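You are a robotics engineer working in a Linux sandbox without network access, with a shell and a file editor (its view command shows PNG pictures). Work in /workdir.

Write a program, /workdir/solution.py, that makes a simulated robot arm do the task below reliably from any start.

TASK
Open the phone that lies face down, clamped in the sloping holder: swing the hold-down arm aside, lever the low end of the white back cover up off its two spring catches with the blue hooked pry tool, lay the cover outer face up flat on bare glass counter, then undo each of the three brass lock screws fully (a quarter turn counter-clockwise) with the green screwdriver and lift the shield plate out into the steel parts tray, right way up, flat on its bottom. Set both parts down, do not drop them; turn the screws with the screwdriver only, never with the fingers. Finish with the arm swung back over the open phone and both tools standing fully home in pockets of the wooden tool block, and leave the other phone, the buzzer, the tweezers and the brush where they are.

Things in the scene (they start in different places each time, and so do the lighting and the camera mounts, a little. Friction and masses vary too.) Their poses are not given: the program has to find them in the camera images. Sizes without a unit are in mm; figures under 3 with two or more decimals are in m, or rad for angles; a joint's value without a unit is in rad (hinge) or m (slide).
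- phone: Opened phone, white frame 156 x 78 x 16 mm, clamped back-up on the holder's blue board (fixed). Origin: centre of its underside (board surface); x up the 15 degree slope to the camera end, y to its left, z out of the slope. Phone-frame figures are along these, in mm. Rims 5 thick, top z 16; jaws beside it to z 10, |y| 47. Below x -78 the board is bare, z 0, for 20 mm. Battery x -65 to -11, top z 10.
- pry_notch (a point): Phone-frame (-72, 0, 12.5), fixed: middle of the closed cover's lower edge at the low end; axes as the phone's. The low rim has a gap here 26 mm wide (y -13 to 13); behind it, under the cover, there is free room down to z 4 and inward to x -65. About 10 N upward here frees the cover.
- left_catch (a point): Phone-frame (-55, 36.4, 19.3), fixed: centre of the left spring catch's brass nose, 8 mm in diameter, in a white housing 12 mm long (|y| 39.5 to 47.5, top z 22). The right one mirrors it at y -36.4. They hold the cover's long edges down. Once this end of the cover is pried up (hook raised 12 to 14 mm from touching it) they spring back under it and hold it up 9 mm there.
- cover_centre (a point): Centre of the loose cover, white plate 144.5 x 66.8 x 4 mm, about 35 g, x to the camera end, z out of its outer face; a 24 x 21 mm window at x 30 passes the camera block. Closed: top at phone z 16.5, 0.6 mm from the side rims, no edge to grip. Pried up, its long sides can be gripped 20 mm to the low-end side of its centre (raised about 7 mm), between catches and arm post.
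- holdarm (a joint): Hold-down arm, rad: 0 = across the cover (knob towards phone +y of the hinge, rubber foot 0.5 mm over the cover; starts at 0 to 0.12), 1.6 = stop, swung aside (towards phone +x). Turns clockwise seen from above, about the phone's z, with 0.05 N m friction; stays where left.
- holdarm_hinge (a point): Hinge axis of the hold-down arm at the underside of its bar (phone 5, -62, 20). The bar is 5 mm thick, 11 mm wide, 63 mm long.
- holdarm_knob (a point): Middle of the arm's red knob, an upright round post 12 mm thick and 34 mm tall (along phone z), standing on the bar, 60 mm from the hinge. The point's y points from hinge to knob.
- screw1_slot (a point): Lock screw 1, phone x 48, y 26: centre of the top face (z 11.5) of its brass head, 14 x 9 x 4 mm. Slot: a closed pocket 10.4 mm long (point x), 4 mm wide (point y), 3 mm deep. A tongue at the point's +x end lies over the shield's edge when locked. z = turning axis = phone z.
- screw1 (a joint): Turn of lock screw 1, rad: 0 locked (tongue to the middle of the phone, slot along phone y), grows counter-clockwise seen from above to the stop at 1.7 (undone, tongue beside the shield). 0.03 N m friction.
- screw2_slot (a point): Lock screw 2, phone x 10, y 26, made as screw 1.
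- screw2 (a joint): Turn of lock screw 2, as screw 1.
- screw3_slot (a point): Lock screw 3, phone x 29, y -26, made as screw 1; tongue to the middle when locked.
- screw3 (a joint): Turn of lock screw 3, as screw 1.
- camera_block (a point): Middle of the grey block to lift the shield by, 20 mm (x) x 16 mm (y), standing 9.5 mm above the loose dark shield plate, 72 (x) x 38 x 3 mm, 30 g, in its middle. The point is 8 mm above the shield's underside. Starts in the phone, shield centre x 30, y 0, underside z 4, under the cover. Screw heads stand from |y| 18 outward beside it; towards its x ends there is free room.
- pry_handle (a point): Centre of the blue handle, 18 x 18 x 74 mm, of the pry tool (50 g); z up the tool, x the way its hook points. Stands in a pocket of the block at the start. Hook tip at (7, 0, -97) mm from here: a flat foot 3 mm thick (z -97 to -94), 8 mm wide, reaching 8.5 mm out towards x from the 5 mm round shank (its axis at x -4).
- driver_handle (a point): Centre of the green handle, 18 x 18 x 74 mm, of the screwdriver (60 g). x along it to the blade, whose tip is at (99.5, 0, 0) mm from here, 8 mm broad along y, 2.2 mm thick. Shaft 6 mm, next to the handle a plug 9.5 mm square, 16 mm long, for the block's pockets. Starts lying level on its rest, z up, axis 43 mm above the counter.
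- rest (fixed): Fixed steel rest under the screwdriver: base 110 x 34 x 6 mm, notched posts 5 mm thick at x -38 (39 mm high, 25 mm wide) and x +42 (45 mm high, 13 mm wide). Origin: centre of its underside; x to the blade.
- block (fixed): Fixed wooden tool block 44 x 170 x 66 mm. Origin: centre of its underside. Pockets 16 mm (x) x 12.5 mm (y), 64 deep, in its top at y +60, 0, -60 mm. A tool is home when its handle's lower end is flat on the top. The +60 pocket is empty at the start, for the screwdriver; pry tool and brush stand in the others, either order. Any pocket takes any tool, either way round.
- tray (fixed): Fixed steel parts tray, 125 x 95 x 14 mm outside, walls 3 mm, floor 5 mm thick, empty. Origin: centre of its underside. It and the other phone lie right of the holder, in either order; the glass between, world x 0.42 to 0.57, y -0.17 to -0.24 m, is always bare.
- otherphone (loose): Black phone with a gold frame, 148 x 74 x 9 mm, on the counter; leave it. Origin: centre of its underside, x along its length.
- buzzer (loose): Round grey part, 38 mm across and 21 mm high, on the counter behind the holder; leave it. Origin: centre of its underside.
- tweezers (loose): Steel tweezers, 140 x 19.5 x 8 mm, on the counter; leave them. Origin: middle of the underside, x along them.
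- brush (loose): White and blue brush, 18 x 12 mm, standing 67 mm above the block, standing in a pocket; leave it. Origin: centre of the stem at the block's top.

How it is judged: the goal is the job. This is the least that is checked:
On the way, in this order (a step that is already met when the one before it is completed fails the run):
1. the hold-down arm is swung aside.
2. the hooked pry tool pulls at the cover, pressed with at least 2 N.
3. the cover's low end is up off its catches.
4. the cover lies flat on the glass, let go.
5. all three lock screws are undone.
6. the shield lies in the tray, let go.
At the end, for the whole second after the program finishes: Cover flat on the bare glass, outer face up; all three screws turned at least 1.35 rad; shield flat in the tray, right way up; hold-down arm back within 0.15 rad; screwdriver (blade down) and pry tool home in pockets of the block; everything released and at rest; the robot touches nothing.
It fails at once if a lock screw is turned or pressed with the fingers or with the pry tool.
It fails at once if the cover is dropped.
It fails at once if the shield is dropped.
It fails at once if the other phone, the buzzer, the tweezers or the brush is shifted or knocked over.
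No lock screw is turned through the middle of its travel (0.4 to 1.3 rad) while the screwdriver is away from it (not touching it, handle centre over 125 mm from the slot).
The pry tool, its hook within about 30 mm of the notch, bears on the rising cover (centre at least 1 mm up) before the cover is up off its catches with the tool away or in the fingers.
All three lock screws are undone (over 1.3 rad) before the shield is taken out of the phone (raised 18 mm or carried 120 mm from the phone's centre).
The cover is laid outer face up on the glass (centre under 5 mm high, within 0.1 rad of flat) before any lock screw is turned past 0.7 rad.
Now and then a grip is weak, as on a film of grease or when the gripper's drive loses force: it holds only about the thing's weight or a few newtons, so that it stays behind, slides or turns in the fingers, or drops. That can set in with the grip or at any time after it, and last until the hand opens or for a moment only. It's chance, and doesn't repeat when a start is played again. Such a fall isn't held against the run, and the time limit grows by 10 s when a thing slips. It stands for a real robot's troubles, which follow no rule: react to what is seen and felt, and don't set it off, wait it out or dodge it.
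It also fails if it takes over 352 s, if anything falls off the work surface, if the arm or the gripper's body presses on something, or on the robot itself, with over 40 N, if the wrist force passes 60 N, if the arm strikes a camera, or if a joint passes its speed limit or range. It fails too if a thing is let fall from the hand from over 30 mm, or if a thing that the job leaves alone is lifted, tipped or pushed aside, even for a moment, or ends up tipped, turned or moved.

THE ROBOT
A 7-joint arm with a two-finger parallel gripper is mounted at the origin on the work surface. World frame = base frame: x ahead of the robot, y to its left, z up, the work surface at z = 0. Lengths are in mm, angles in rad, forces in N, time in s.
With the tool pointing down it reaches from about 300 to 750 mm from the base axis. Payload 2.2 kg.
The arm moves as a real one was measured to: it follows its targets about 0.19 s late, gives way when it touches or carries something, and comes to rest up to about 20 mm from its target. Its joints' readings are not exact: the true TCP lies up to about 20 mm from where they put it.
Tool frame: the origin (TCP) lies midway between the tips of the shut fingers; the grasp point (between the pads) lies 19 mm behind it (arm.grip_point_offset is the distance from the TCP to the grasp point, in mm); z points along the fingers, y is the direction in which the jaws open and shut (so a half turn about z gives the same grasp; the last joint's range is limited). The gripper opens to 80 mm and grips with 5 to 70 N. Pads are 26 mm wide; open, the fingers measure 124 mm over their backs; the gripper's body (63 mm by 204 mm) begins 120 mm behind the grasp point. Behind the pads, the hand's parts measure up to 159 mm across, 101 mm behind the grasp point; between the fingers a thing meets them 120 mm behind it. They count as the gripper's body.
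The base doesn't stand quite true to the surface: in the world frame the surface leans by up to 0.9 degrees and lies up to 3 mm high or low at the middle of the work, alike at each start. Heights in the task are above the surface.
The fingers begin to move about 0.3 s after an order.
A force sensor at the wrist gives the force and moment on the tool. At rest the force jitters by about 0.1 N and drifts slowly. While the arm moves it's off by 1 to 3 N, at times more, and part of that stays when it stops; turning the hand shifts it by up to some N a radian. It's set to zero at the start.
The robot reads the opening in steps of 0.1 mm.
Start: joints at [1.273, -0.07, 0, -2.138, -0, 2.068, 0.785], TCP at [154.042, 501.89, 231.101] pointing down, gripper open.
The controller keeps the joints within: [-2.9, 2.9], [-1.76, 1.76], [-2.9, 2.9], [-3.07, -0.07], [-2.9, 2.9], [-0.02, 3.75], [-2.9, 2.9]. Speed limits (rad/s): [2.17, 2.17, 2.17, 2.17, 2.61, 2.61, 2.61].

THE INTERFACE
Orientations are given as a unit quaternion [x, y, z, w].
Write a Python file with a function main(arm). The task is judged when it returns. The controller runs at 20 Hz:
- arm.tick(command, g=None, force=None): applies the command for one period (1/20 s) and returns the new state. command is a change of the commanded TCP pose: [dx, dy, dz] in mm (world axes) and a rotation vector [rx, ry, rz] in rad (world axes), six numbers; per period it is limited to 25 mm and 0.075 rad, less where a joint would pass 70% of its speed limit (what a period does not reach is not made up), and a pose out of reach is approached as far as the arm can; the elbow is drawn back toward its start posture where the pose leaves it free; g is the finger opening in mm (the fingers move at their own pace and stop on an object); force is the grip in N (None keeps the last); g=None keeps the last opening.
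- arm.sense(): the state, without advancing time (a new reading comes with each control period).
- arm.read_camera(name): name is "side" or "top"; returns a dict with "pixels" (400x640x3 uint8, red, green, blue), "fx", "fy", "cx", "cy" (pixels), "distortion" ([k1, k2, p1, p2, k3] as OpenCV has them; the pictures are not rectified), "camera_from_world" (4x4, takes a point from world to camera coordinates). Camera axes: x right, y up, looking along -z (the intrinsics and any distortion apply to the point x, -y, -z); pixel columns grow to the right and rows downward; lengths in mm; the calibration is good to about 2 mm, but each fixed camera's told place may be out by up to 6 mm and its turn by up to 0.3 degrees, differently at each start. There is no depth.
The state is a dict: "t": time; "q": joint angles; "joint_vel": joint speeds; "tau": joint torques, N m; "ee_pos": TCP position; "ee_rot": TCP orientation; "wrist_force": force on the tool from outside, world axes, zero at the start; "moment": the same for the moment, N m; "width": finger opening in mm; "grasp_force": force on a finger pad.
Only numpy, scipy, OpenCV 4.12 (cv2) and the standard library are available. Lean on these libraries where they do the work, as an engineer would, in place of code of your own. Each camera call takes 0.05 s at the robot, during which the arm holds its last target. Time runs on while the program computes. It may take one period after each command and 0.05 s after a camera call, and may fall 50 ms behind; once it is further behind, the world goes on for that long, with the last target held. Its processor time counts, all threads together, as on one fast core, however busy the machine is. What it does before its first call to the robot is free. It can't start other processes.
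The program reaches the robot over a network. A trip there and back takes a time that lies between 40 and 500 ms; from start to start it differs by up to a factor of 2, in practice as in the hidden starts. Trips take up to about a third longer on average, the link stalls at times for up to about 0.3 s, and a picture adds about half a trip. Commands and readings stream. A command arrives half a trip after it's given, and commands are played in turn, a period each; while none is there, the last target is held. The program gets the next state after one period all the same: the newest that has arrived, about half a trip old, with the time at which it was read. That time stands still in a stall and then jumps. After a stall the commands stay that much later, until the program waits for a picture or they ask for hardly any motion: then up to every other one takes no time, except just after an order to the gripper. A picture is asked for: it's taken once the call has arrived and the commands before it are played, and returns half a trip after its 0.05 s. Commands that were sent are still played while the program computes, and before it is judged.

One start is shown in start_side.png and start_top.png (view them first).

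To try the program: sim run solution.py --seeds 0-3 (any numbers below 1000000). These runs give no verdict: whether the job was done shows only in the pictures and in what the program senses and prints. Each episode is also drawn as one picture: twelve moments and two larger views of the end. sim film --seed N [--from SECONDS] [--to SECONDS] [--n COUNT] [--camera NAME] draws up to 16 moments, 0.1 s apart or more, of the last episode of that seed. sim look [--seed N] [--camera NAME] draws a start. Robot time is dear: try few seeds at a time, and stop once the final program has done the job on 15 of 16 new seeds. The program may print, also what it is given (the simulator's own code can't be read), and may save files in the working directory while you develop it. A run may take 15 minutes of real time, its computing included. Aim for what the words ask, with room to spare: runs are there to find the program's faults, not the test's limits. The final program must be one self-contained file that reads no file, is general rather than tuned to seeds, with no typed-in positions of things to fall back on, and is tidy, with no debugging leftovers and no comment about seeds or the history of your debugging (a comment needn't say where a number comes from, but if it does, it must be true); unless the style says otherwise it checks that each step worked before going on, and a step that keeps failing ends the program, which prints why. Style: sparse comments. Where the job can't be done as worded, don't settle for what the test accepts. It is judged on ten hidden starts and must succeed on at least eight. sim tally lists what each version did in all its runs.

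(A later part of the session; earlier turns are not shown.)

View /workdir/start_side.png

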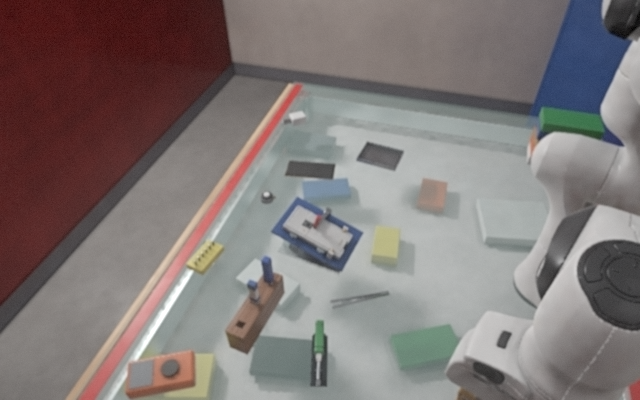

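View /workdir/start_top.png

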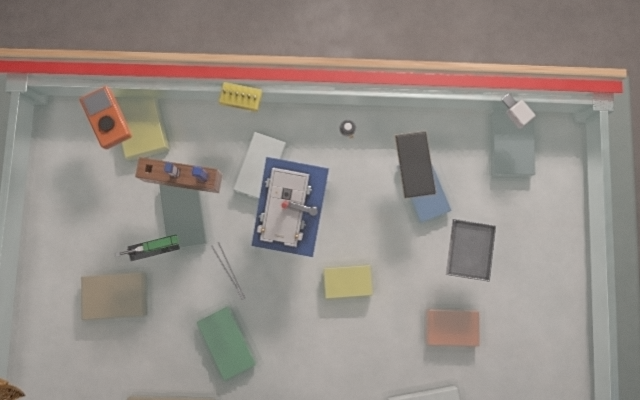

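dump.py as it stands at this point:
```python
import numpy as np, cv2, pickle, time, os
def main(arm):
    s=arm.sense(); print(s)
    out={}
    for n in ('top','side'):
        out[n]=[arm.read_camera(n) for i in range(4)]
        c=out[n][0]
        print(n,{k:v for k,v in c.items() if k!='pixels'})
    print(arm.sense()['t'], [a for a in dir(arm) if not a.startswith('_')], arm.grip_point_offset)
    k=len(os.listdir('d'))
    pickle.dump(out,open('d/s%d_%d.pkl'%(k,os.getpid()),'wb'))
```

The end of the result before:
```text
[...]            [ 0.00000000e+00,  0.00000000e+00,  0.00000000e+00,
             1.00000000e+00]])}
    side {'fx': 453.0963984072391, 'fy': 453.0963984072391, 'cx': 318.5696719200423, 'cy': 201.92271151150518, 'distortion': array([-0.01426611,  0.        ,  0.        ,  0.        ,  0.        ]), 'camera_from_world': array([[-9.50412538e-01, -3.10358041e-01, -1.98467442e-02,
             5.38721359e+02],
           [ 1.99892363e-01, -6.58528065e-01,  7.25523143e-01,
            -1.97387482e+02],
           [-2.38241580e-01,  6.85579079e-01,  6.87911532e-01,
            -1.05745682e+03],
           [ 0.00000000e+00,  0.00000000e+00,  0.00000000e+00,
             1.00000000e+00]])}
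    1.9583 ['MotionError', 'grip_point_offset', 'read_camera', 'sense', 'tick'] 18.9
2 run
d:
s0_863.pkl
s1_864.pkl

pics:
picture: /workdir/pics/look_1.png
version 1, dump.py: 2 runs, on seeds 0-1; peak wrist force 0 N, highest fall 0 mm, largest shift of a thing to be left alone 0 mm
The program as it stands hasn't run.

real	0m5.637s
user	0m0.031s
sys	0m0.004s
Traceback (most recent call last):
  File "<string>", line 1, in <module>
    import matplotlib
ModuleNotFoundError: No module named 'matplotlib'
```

```bash
cd /workdir; sim look --seed 2 --camera xx; python3 -c "import numpy,scipy,cv2;print(numpy.__version__,scipy.__version__,cv2.__version__)"; cat > dump.py <<'E'
import numpy as np, cv2, pickle, time, os
def main(arm):
    out={}
    for n in ('top','side'):
        out[n]=[arm.read_camera(n) for i in range(3)]
    k=len(os.listdir('d'))
    f='d/s%d_%d.pkl'%(k,os.getpid());print(f)
    pickle.dump(out,open(f,'wb'))
E
sim run dump.py --seeds 2-13 | grep pkl; ls pics
```

View /workdir/pics/look_1.png

```text
2.3.5 1.16.1 4.12.0
    d/s3_1646.pkl
    d/s5_1648.pkl
    d/s4_1650.pkl
    d/s2_1647.pkl
    d/s9_2694.pkl
    d/s8_2696.pkl
    d/s7_2697.pkl
    d/s6_2703.pkl
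    d/s11_3742.pkl
    d/s10_3745.pkl
    d/s12_3748.pkl
    d/s13_3751.pkl
look_1.png
refused: cameras: side, top
```

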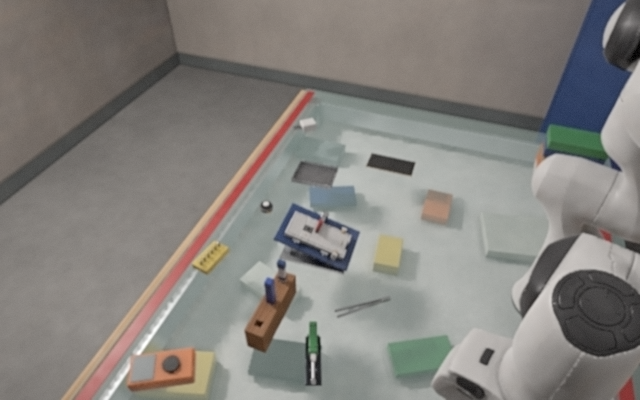

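```bash
cd /workdir/d; i=0; for f in s0_863 s1_864 s3_1646 s5_1648 s4_1650 s2_1647 s9_2694 s8_2696 s7_2697 s6_2703 s11_3742 s10_3745 s12_3748 s13_3751; do mv $f.pkl seed$i.pkl; i=$((i+1)); done; cd ..
cat > v.py <<'E'
import pickle,numpy as np,cv2
def load(i): return pickle.load(open(f'd/seed{i}.pkl','rb'))
if __name__=='__main__':
    ims=[load(i)['top'][0]['pixels'][70:330,70:560] for i in range(12)]
    cv2.imwrite('pics/a.png',np.vstack([np.hstack(ims[r*3:r*3+3]) for r in range(4)])[...,::-1])
    d=load(0)
    a=np.mean([c['pixels'] for c in d['top']],0); print(np.std([c['pixels'].astype(float) for c in d['top']],0).mean())
    cv2.imwrite('pics/b.png',cv2.resize(a[130:290,100:350].astype('uint8'),None,fx=6,fy=6,interpolation=cv2.INTER_CUBIC)[...,::-1])
    a=np.mean([c['pixels'] for c in d['side']],0)
    cv2.imwrite('pics/c.png',cv2.resize(a[180:400,200:420].astype('uint8'),None,fx=5,fy=5,interpolation=cv2.INTER_CUBIC)[...,::-1])
E
python3 v.py
```

View /workdir/pics/a.png

View /workdir/pics/b.png

View /workdir/pics/c.png

```text
0.9943939938001689
```

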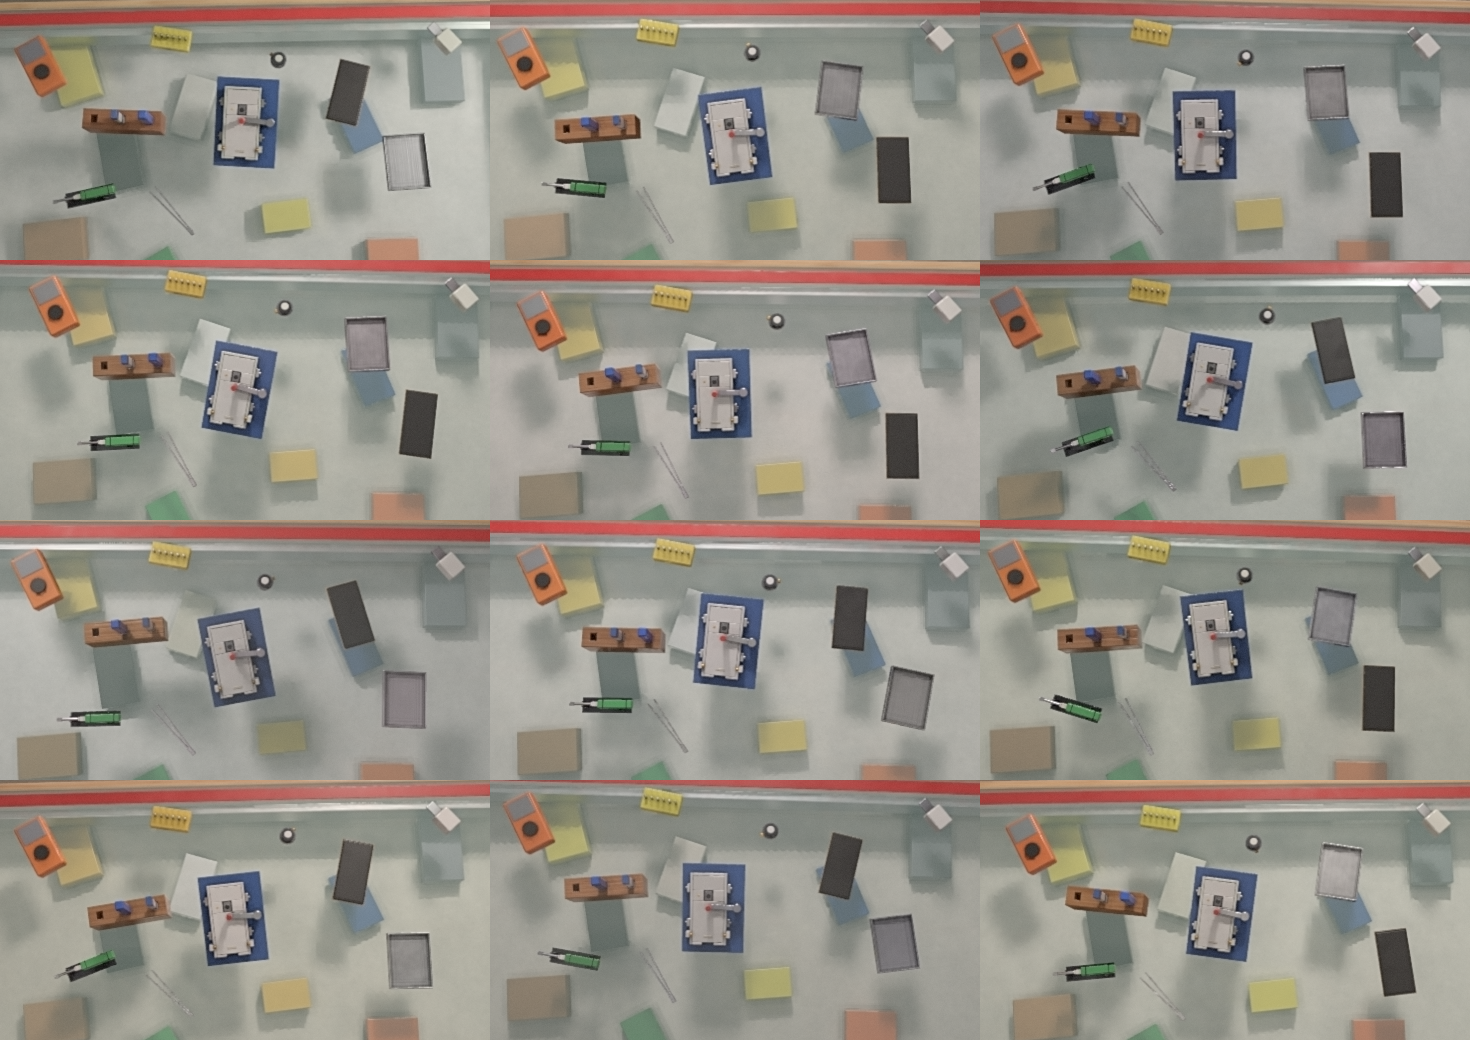

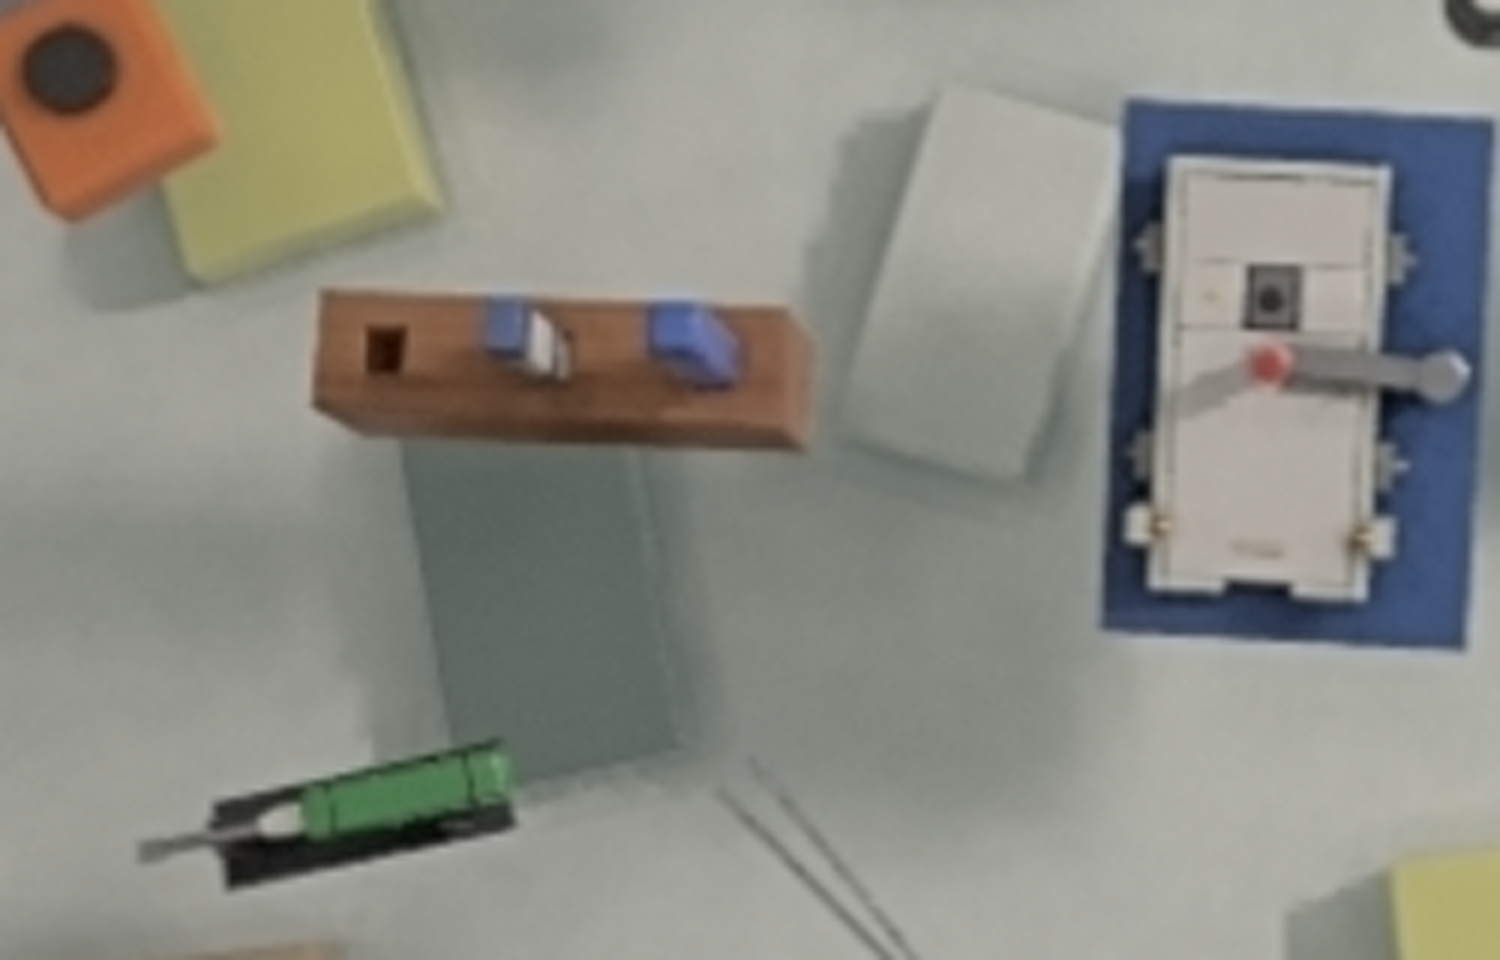

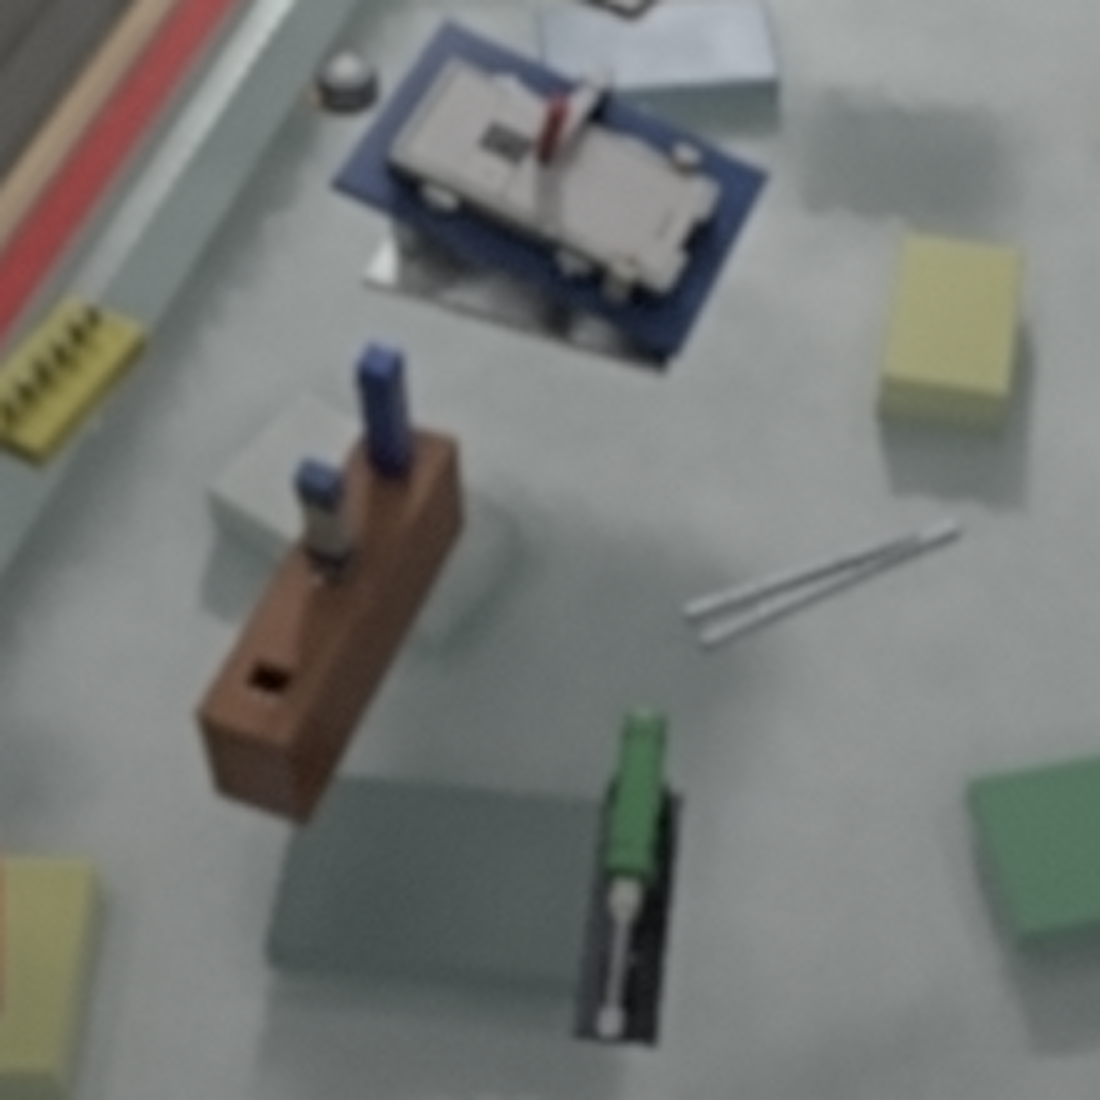

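```bash
cd /workdir; cat > exp1.py <<'E'
import numpy as np, cv2, pickle, time, os
from scipy.spatial.transform import Rotation as Ro
def main(arm):
    log=[];pics=[]
    s=arm.sense()
    C=dict(p=np.array([154.042, 501.89, 231.101]),R=Ro.from_quat(s['ee_rot']),tag='')
    def tick(d,g=None):
        d=np.array(d,float)
        C['p']=C['p']+d[:3];C['R']=Ro.from_rotvec(d[3:])*C['R']
        s=arm.tick(d,g); log.append(dict(s,cp=C['p'].copy(),cq=C['R'].as_quat(),tag=C['tag'])); return s
    def wait(n,g=None):
        for i in range(n): s=tick(np.zeros(6),g)
        return s
    def move(p,R,T):
        d=np.r_[np.array(p)-C['p'],(R*C['R'].inv()).as_rotvec()]
        n=int(T*20);u=np.linspace(0,1,n+1);u=u*u*(3-2*u)
        for k in np.diff(u): tick(d*k)
    def snap():
        pics.append(dict(s=arm.sense(),top=arm.read_camera('top'),side=arm.read_camera('side')))
    D=Ro.from_quat([1,0,0,0])
    snap()
    C['tag']='m1';move([450,250,200],D,2.5);wait(30);snap()
    wait(25,0);snap()
    C['tag']='m2';move([480,-200,100],D,2.5);wait(30);snap()
    for ax in range(3):
        C['tag']='ramp%d'%ax
        e=np.eye(6)[ax]
        for i in range(40): tick(e*.25)
        wait(10)
        for i in range(40): tick(-e*.25)
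        wait(10)
    C['tag']='down';move([480,-200,35],D,1.2);s=wait(15);f0=s['wrist_force']
    for i in range(200):
        s=tick([0,0,-.4,0,0,0])
        if s['wrist_force'][2]-f0[2]>15:break
    wait(15);snap();C['tag']='up'
    for i in range(50): tick([0,0,.4,0,0,0])
    C['tag']='m3';move([480,-200,150],D,1.5)
    move([500,0,200],Ro.from_euler('y',-.8)*D,2.5);wait(20);snap()
    move([500,200,220],Ro.from_euler('x',-.8)*Ro.from_euler('z',1.57)*D,3.5);wait(20);snap()
    pickle.dump((log,pics),open('d/exp1_%d.pkl'%os.getpid(),'wb'))
E
sim run exp1.py --seeds 0-1; ls d pics
```

```text
seed 0: ran (51.23 s)
  peaks (forces smoothed over 0.04 s; joint_speed as a share of its limit): {'wrist_N': 18.56, 'joint_speed': 0.48}
seed 1: ran (50.38 s)
  peaks (forces smoothed over 0.04 s; joint_speed as a share of its limit): {'wrist_N': 17.34, 'joint_speed': 0.51}
seed 0 drawn, picture: /workdir/pics/film_16_0.png
seed 1 drawn, picture: /workdir/pics/film_16_1.png
2 run
d:
exp1_4859.pkl
exp1_4860.pkl
seed0.pkl
seed1.pkl
seed10.pkl
seed11.pkl
seed12.pkl
seed13.pkl
seed2.pkl
seed3.pkl
seed4.pkl
seed5.pkl
seed6.pkl
seed7.pkl
seed8.pkl
seed9.pkl

pics:
a.png
b.png
c.png
film_16_0.png
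film_16_1.png
look_1.png
```

View /workdir/pics/film_16_0.png

```bash
cd /workdir; cat > plot.py <<'E'
import numpy as np,cv2
COL=[(0,0,255),(0,160,0),(255,0,0),(0,160,200),(160,0,160),(160,160,0),(0,0,0)]
def plot(t,panels,fn,W=1500,H=220,tags=None):
    out=[]
    t=np.asarray(t,float)
    for name,y in panels:
        y=np.asarray(y,float).reshape(len(t),-1)
        im=np.full((H,W,3),255,np.uint8);lo,hi=np.nanmin(y),np.nanmax(y)+1e-9
        X=60+(t-t[0])/(t[-1]-t[0])*(W-70);Y=lambda v:H-15-(v-lo)/(hi-lo)*(H-30)
        for v in np.linspace(lo,hi,5):
            cv2.line(im,(60,int(Y(v))),(W,int(Y(v))),(225,)*3);cv2.putText(im,'%.3g'%v,(0,int(Y(v))+4),0,.4,(0,0,0))
        for v in np.linspace(t[0],t[-1],16):
            x=int(60+(v-t[0])/(t[-1]-t[0])*(W-70));cv2.line(im,(x,0),(x,H),(225,)*3);cv2.putText(im,'%.1f'%v,(x,H-2),0,.4,(0,0,0))
        for k in range(y.shape[1]): cv2.polylines(im,[np.int32(np.c_[X,Y(y[:,k])]*8)],False,COL[k%7],1,cv2.LINE_AA,3)
        cv2.putText(im,name,(70,14),0,.5,(0,0,0));out.append(im)
    cv2.imwrite(fn,np.vstack(out))
E
cat > a1.py <<'E'
import pickle,glob,numpy as np,cv2
from plot import plot
from scipy.spatial.transform import Rotation as Ro
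np.set_printoptions(precision=3,suppress=True,linewidth=160)
def fk(q):
    a=[0,0,0,82.5,-82.5,0,88];d=[333,0,316,0,384,0,0];al=np.array([0,-1,1,1,-1,1,1])*np.pi/2
    T=np.eye(4)
    for i in range(7):
        c,s,ca,sa=np.cos(q[i]),np.sin(q[i]),np.cos(al[i]),np.sin(al[i])
        T=T@np.array([[c,-s,0,a[i]],[s*ca,c*ca,-sa,-d[i]*sa],[s*sa,c*sa,ca,d[i]*ca],[0,0,0,1]])
    return T
for n,f in enumerate(sorted(glob.glob('d/exp1*'))):
    log,pics=pickle.load(open(f,'rb'))
    G=lambda k:np.array([l[k] for l in log])
    for l in log[::200]:
        T=fk(l['q']);print(T[:3,:3].T@(l['ee_pos']-T[:3,3]),(Ro.from_matrix(T[:3,:3]).inv()*Ro.from_quat(l['ee_rot'])).as_rotvec(),l['q'])
    re=(Ro.from_quat(G('ee_rot'))*Ro.from_quat(G('cq')).inv()).as_rotvec()
    t=G('t')
    plot(t,[('err',np.clip(G('ee_pos')-G('cp'),-15,15)),('roterr',np.clip(re,-.04,.04)),('F',G('wrist_force')),('M',G('moment')),('w',G('width'))],f'pics/p{n}.png')
    m=np.array([l['tag'].startswith('ramp') for l in log])
    p0=G('cp')[m][0]
    m2=np.array([l['tag'] in('down','up') for l in log])
    plot(t[m],[('pos',np.c_[G('ee_pos')[m]-p0,G('cp')[m]-p0]),('F',G('wrist_force')[m]),('rot',re[m])],f'pics/q{n}.png',H=300)
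    print(np.c_[t,G('cp')[:,2],G('ee_pos'),G('wrist_force')][m2][30::4])
    cv2.imwrite(f'pics/i{n}.png',np.vstack([np.hstack([p['top']['pixels'],p['side']['pixels']]) for p in pics[2:]])[...,::-1])
E
python3 a1.py
```

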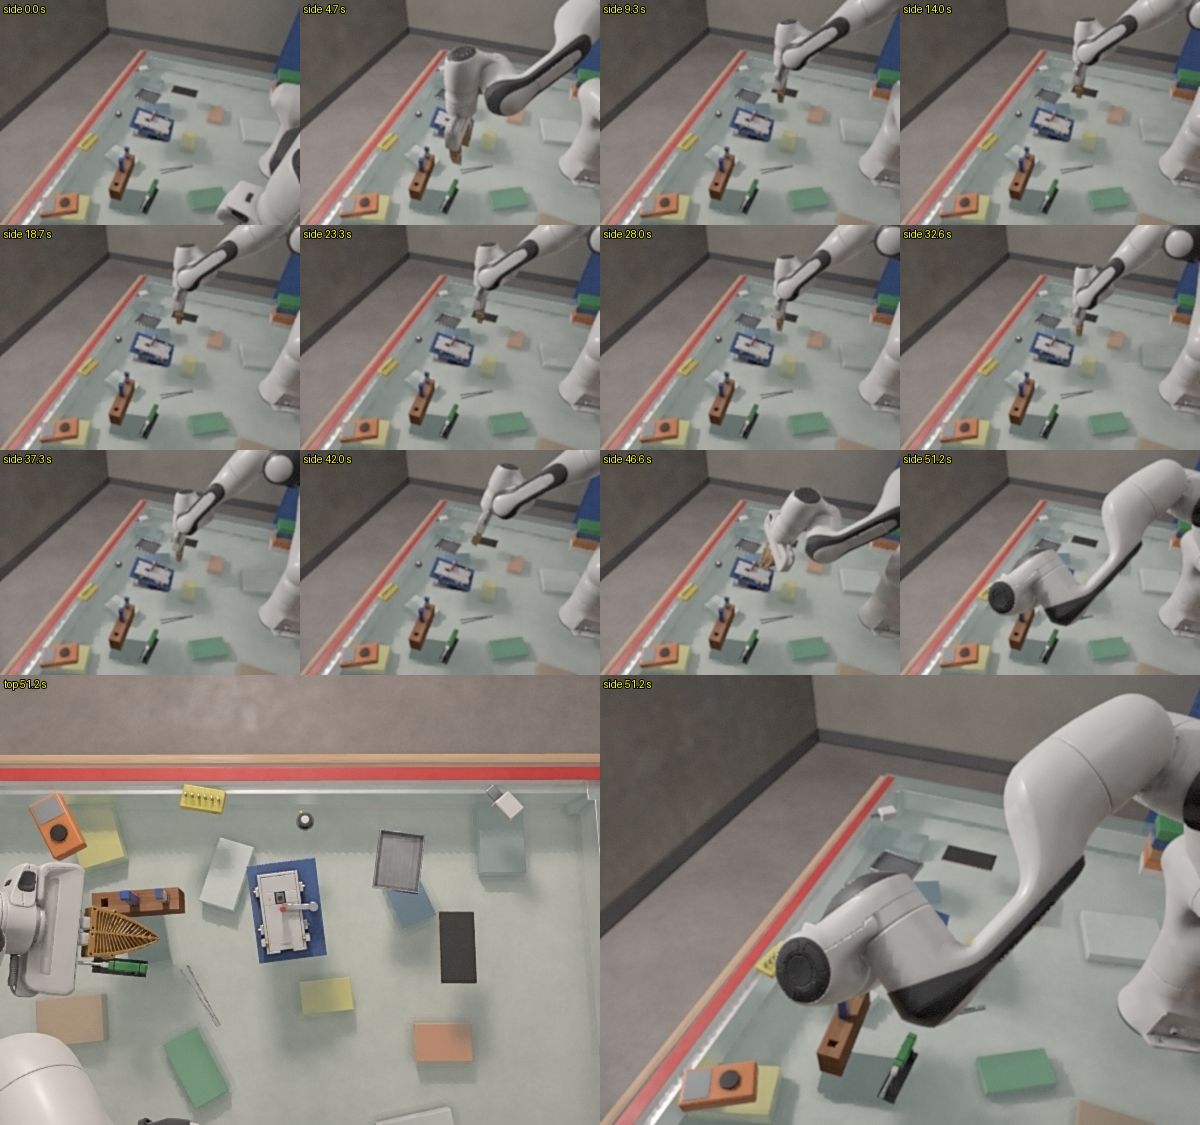

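```text
[ -0.   -0.  312.3] [ 0.    -0.    -0.785] [ 1.273 -0.066 -0.    -2.138 -0.     2.068  0.785]
[ -0.   -0.  312.3] [ 0.    -0.    -0.785] [-0.207  0.089 -0.186 -2.317  0.029  2.395  0.376]
[ -0.   -0.  312.3] [ 0.    -0.    -0.785] [-0.371  0.107 -0.025 -2.3    0.017  2.395  0.376]
[ -0.   -0.  312.3] [ 0.     0.    -0.785] [-0.378  0.29  -0.017 -2.324  0.016  2.601  0.376]
[ -0.   -0.  312.3] [ 0.    -0.    -0.785] [ 0.175 -0.36  -0.093 -2.949  0.485  3.324  0.34 ]
[[  28.15    35.     477.874 -198.485   39.231    8.039   -7.679   -1.074]
 [  28.367   35.     477.573 -198.403   33.406    7.27    -7.759    0.034]
 [  28.417   35.     477.533 -198.376   33.275    7.142   -7.694    0.306]
 [  28.767   33.4    477.677 -198.406   33.308    7.48    -7.957    0.133]
 [  28.958   31.8    477.686 -198.416   33.327    7.606   -7.806    0.007]
 [  29.167   30.2    477.854 -198.477   33.378    7.645   -8.065    0.107]
 [  29.367   28.6    478.047 -198.594   32.821    7.467   -8.019    0.386]
 [  29.567   27.     478.072 -198.652   31.164    7.267   -7.932    0.144]
 [  29.767   25.4    478.065 -198.667   29.356    7.437   -7.597    0.099]
 [  29.967   23.8    478.095 -198.682   27.741    7.694   -7.473    0.098]
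 [  30.15    22.2    478.094 -198.74    26.303    7.141   -8.004    0.395]
 [  30.358   20.6    478.12  -198.735   24.64     7.439   -8.018   -0.054]
 [  30.567   19.     478.127 -198.8     22.981    7.4     -8.205    0.274]
 [  30.767   17.4    478.123 -198.807   21.412    7.134   -7.63     0.233]
 [  30.958   15.8    478.132 -198.825   19.89     7.219   -8.065    0.751]
 [  31.167   14.2    478.114 -198.871   18.208    7.389   -7.869    0.215]
 [  31.367   12.6    478.099 -198.868   16.603    7.325   -7.923    0.13 ]
 [  31.558   11.     478.08  -198.895   15.061    7.44    -7.92     0.332]
 [  31.75     9.4    478.043 -198.907   13.513    7.338   -7.474    0.312]
 [  31.817    7.8    478.05  -198.909   12.992    7.806   -7.743    0.339]
 [  32.158    6.2    477.986 -198.936   10.242    7.452   -7.679    0.513]
 [  32.367    4.6    477.949 -198.929    8.668    7.226   -7.87     0.329]
 [  32.558    3.     477.925 -198.93     7.18     7.434   -7.717    0.237]
 [  32.767    1.4    477.98  -198.96     6.095    7.095   -7.683    2.26 ]
 [  32.958   -0.2    477.966 -198.963    6.075    6.905   -7.653    2.133]
 [  33.167   -1.8    477.987 -198.962    5.965    6.595   -7.514    3.523]
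 [  33.367   -3.4    477.992 -198.967    5.862    6.051   -7.476    4.678]
 [  33.567   -5.     477.996 -198.99     5.788    5.827   -7.089    5.715]
 [  33.767   -6.6    478.002 -198.962    5.695    5.583   -7.039    6.773]
 [  33.967   -8.2    478.021 -198.97     5.637    4.884   -6.99     8.003]
 [  34.142   -9.8    478.038 -198.961    5.577    4.917   -7.003    9.036]
 [  34.367  -11.4    478.032 -198.947    5.483    4.581   -6.771   10.496]
 [  34.558  -13.     478.052 -198.943    5.424    4.085   -6.351   11.217]
 [  34.75   -14.6    478.053 -198.959    5.356    4.034   -6.315   12.589]
 [  34.958  -16.2    478.065 -198.941    5.282    3.694   -6.428   13.741]
 [  35.167  -17.8    478.072 -198.945    5.221    3.192   -5.995   14.863]
 [  35.367  -18.6    478.07  -198.949    5.15     3.044   -5.788   16.306]
 [  35.567  -18.6    478.071 -198.939    5.089    2.606   -5.834   17.311]
 [  35.767  -18.6    478.085 -198.924    5.042    2.339   -5.827   18.138]
 [  35.967  -18.6    478.081 -198.928    5.054    2.448   -5.754   17.986]
 [  36.783  -17.4    478.093 -198.933    5.056    2.351   -5.753   18.027]
 [  36.983  -15.8    478.07  -198.936    5.05     2.488   -5.494   18.132]
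 [  37.183  -14.2    478.081 -198.937    5.049    2.319   -5.642   18.02 ]
 [  37.367  -12.6    478.074 -198.948    5.056    2.317   -5.673   18.087]
 [  37.583  -11.     478.083 -198.933    5.045    2.329   -5.711   18.12 ]
 [  37.775   -9.4    478.114 -198.931    5.092    2.308   -5.729   17.543]
 [  37.975   -7.8    478.134 -198.959    5.139    2.383   -5.876   16.731]
 [  38.183   -6.2    478.164 -198.963    5.185    2.319   -5.742   15.724]
 [  38.383   -4.6    478.218 -198.982    5.261    2.424   -5.942   14.998]
 [  38.567   -3.     478.237 -198.977    5.302    2.368   -5.687   14.425]
 [  38.783   -1.4    478.28  -198.999    5.375    2.441   -5.821   13.374]
 [  38.975    0.2    478.281 -199.018    5.407    2.456   -5.788   12.328]]
[ -0.   -0.  312.3] [ 0.    -0.    -0.785] [ 1.273 -0.066 -0.    -2.138  0.     2.068  0.785]
[ -0.   -0.  312.3] [ 0.     0.    -0.785] [-0.208  0.089 -0.185 -2.317  0.028  2.395  0.376]
[ -0.   -0.  312.3] [ 0.    -0.    -0.785] [-0.371  0.107 -0.024 -2.3    0.017  2.395  0.376]
[ -0.   -0.  312.3] [ 0.     0.    -0.785] [-0.378  0.293 -0.017 -2.325  0.016  2.604  0.376]
[ -0.   -0.  312.3] [ 0.    -0.    -0.785] [ 0.248 -0.36  -0.135 -2.974  0.486  3.395  0.345]
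[[  27.767   35.     477.683 -198.449   35.246   -7.486   -0.044   -0.402]
 [  27.967   35.     477.494 -198.358   33.171   -7.145    0.045    0.004]
 [  28.158   35.     477.577 -198.367   33.183   -7.044    0.002    0.109]
 [  28.35    33.4    477.592 -198.363   33.191   -7.143    0.066    0.147]
 [  28.567   31.8    477.686 -198.418   33.226   -7.165   -0.208   -0.021]
 [  28.767   30.2    477.914 -198.525   33.088   -6.992    0.029    0.408]
 [  28.958   28.6    478.008 -198.605   31.87    -7.098   -0.14     0.218]
 [  29.158   27.     477.983 -198.62    30.      -7.093    0.183   -0.116]
 [  29.375   25.4    477.991 -198.647   28.18    -7.331    0.426    0.263]
 [  29.567   23.8    478.012 -198.696   26.682   -6.861   -0.11     0.043]
 [  29.767   22.2    478.036 -198.708   25.105   -7.489    0.052    0.121]
 [  29.958   20.6    478.032 -198.727   23.55    -6.927    0.024    0.008]
 [  30.175   19.     478.03  -198.763   21.804   -7.494    0.199    0.142]
 [  30.358   17.4    478.026 -198.783   20.34    -7.003    0.08     0.043]
 [  30.558   15.8    478.012 -198.808   18.725   -7.024    0.097    0.158]
 [  30.767   14.2    478.004 -198.826   17.057   -7.723    0.074   -0.161]
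 [  30.967   12.6    477.988 -198.845   15.458   -6.935   -0.089   -0.135]
 [  31.167   11.     477.97  -198.848   13.852   -7.26     0.024    0.16 ]
 [  31.358    9.4    477.94  -198.882   12.297   -7.285   -0.134    0.54 ]
 [  31.567    7.8    477.89  -198.878   10.614   -7.177   -0.099    0.124]
 [  31.767    6.2    477.86  -198.898    9.02    -7.132   -0.261    0.154]
 [  31.967    4.6    477.827 -198.886    7.416   -7.355    0.225    0.093]
 [  32.167    3.     477.863 -198.912    6.086   -7.779    0.333    2.353]
 [  32.367    1.4    477.869 -198.908    6.075   -7.772    0.262    2.047]
 [  32.567   -0.2    477.899 -198.922    5.985   -8.201    0.36     3.264]
 [  32.775   -1.8    477.901 -198.928    5.89    -8.781    0.673    4.284]
 [  32.967   -3.4    477.905 -198.93     5.802   -9.025    0.564    5.534]
 [  33.175   -5.     477.918 -198.938    5.724   -9.287    0.725    6.628]
 [  33.367   -6.6    477.932 -198.917    5.648   -9.608    0.868    7.667]
 [  33.558   -8.2    477.928 -198.93     5.57    -9.997    1.204    8.675]
 [  33.767   -9.8    477.951 -198.917    5.497  -10.088    1.273    9.942]
 [  33.967  -11.4    477.947 -198.923    5.433  -10.496    1.162   11.018]
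 [  34.167  -13.     477.964 -198.911    5.361  -10.747    1.419   12.151]
 [  34.367  -14.6    477.982 -198.914    5.309  -11.244    1.473   13.425]
 [  34.567  -16.2    477.967 -198.894    5.222  -11.605    1.751   14.692]
 [  34.767  -17.     477.984 -198.91     5.164  -11.759    1.938   15.682]
 [  34.967  -17.     477.99  -198.905    5.122  -12.053    1.887   16.786]
 [  35.167  -17.     477.985 -198.893    5.113  -12.132    2.076   16.785]
 [  35.367  -17.     477.981 -198.911    5.102  -12.039    1.986   16.871]
 [  36.108  -15.8    478.    -198.903    5.122  -12.081    1.903   16.746]
 [  36.308  -14.2    477.997 -198.907    5.122  -12.056    1.992   16.706]
 [  36.517  -12.6    477.983 -198.888    5.106  -12.059    1.984   16.588]
 [  36.7    -11.     477.985 -198.915    5.113  -12.263    2.054   16.844]
 [  36.908   -9.4    477.994 -198.911    5.125  -12.102    1.965   16.951]
 [  37.108   -7.8    478.009 -198.889    5.14   -12.122    2.01    16.302]
 [  37.308   -6.2    478.046 -198.909    5.205  -12.046    2.052   15.295]
 [  37.508   -4.6    478.083 -198.937    5.262  -12.163    1.734   14.624]
 [  37.708   -3.     478.114 -198.954    5.331  -12.327    1.966   13.652]
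 [  37.9     -1.4    478.141 -198.944    5.372  -12.24     1.947   12.915]
 [  38.108    0.2    478.189 -198.961    5.44   -12.061    1.871   11.957]
 [  38.317    1.8    478.214 -198.976    5.499  -12.145    1.812   11.061]]
```

View /workdir/pics/p0.png

View /workdir/pics/q0.png

View /workdir/pics/i0.png

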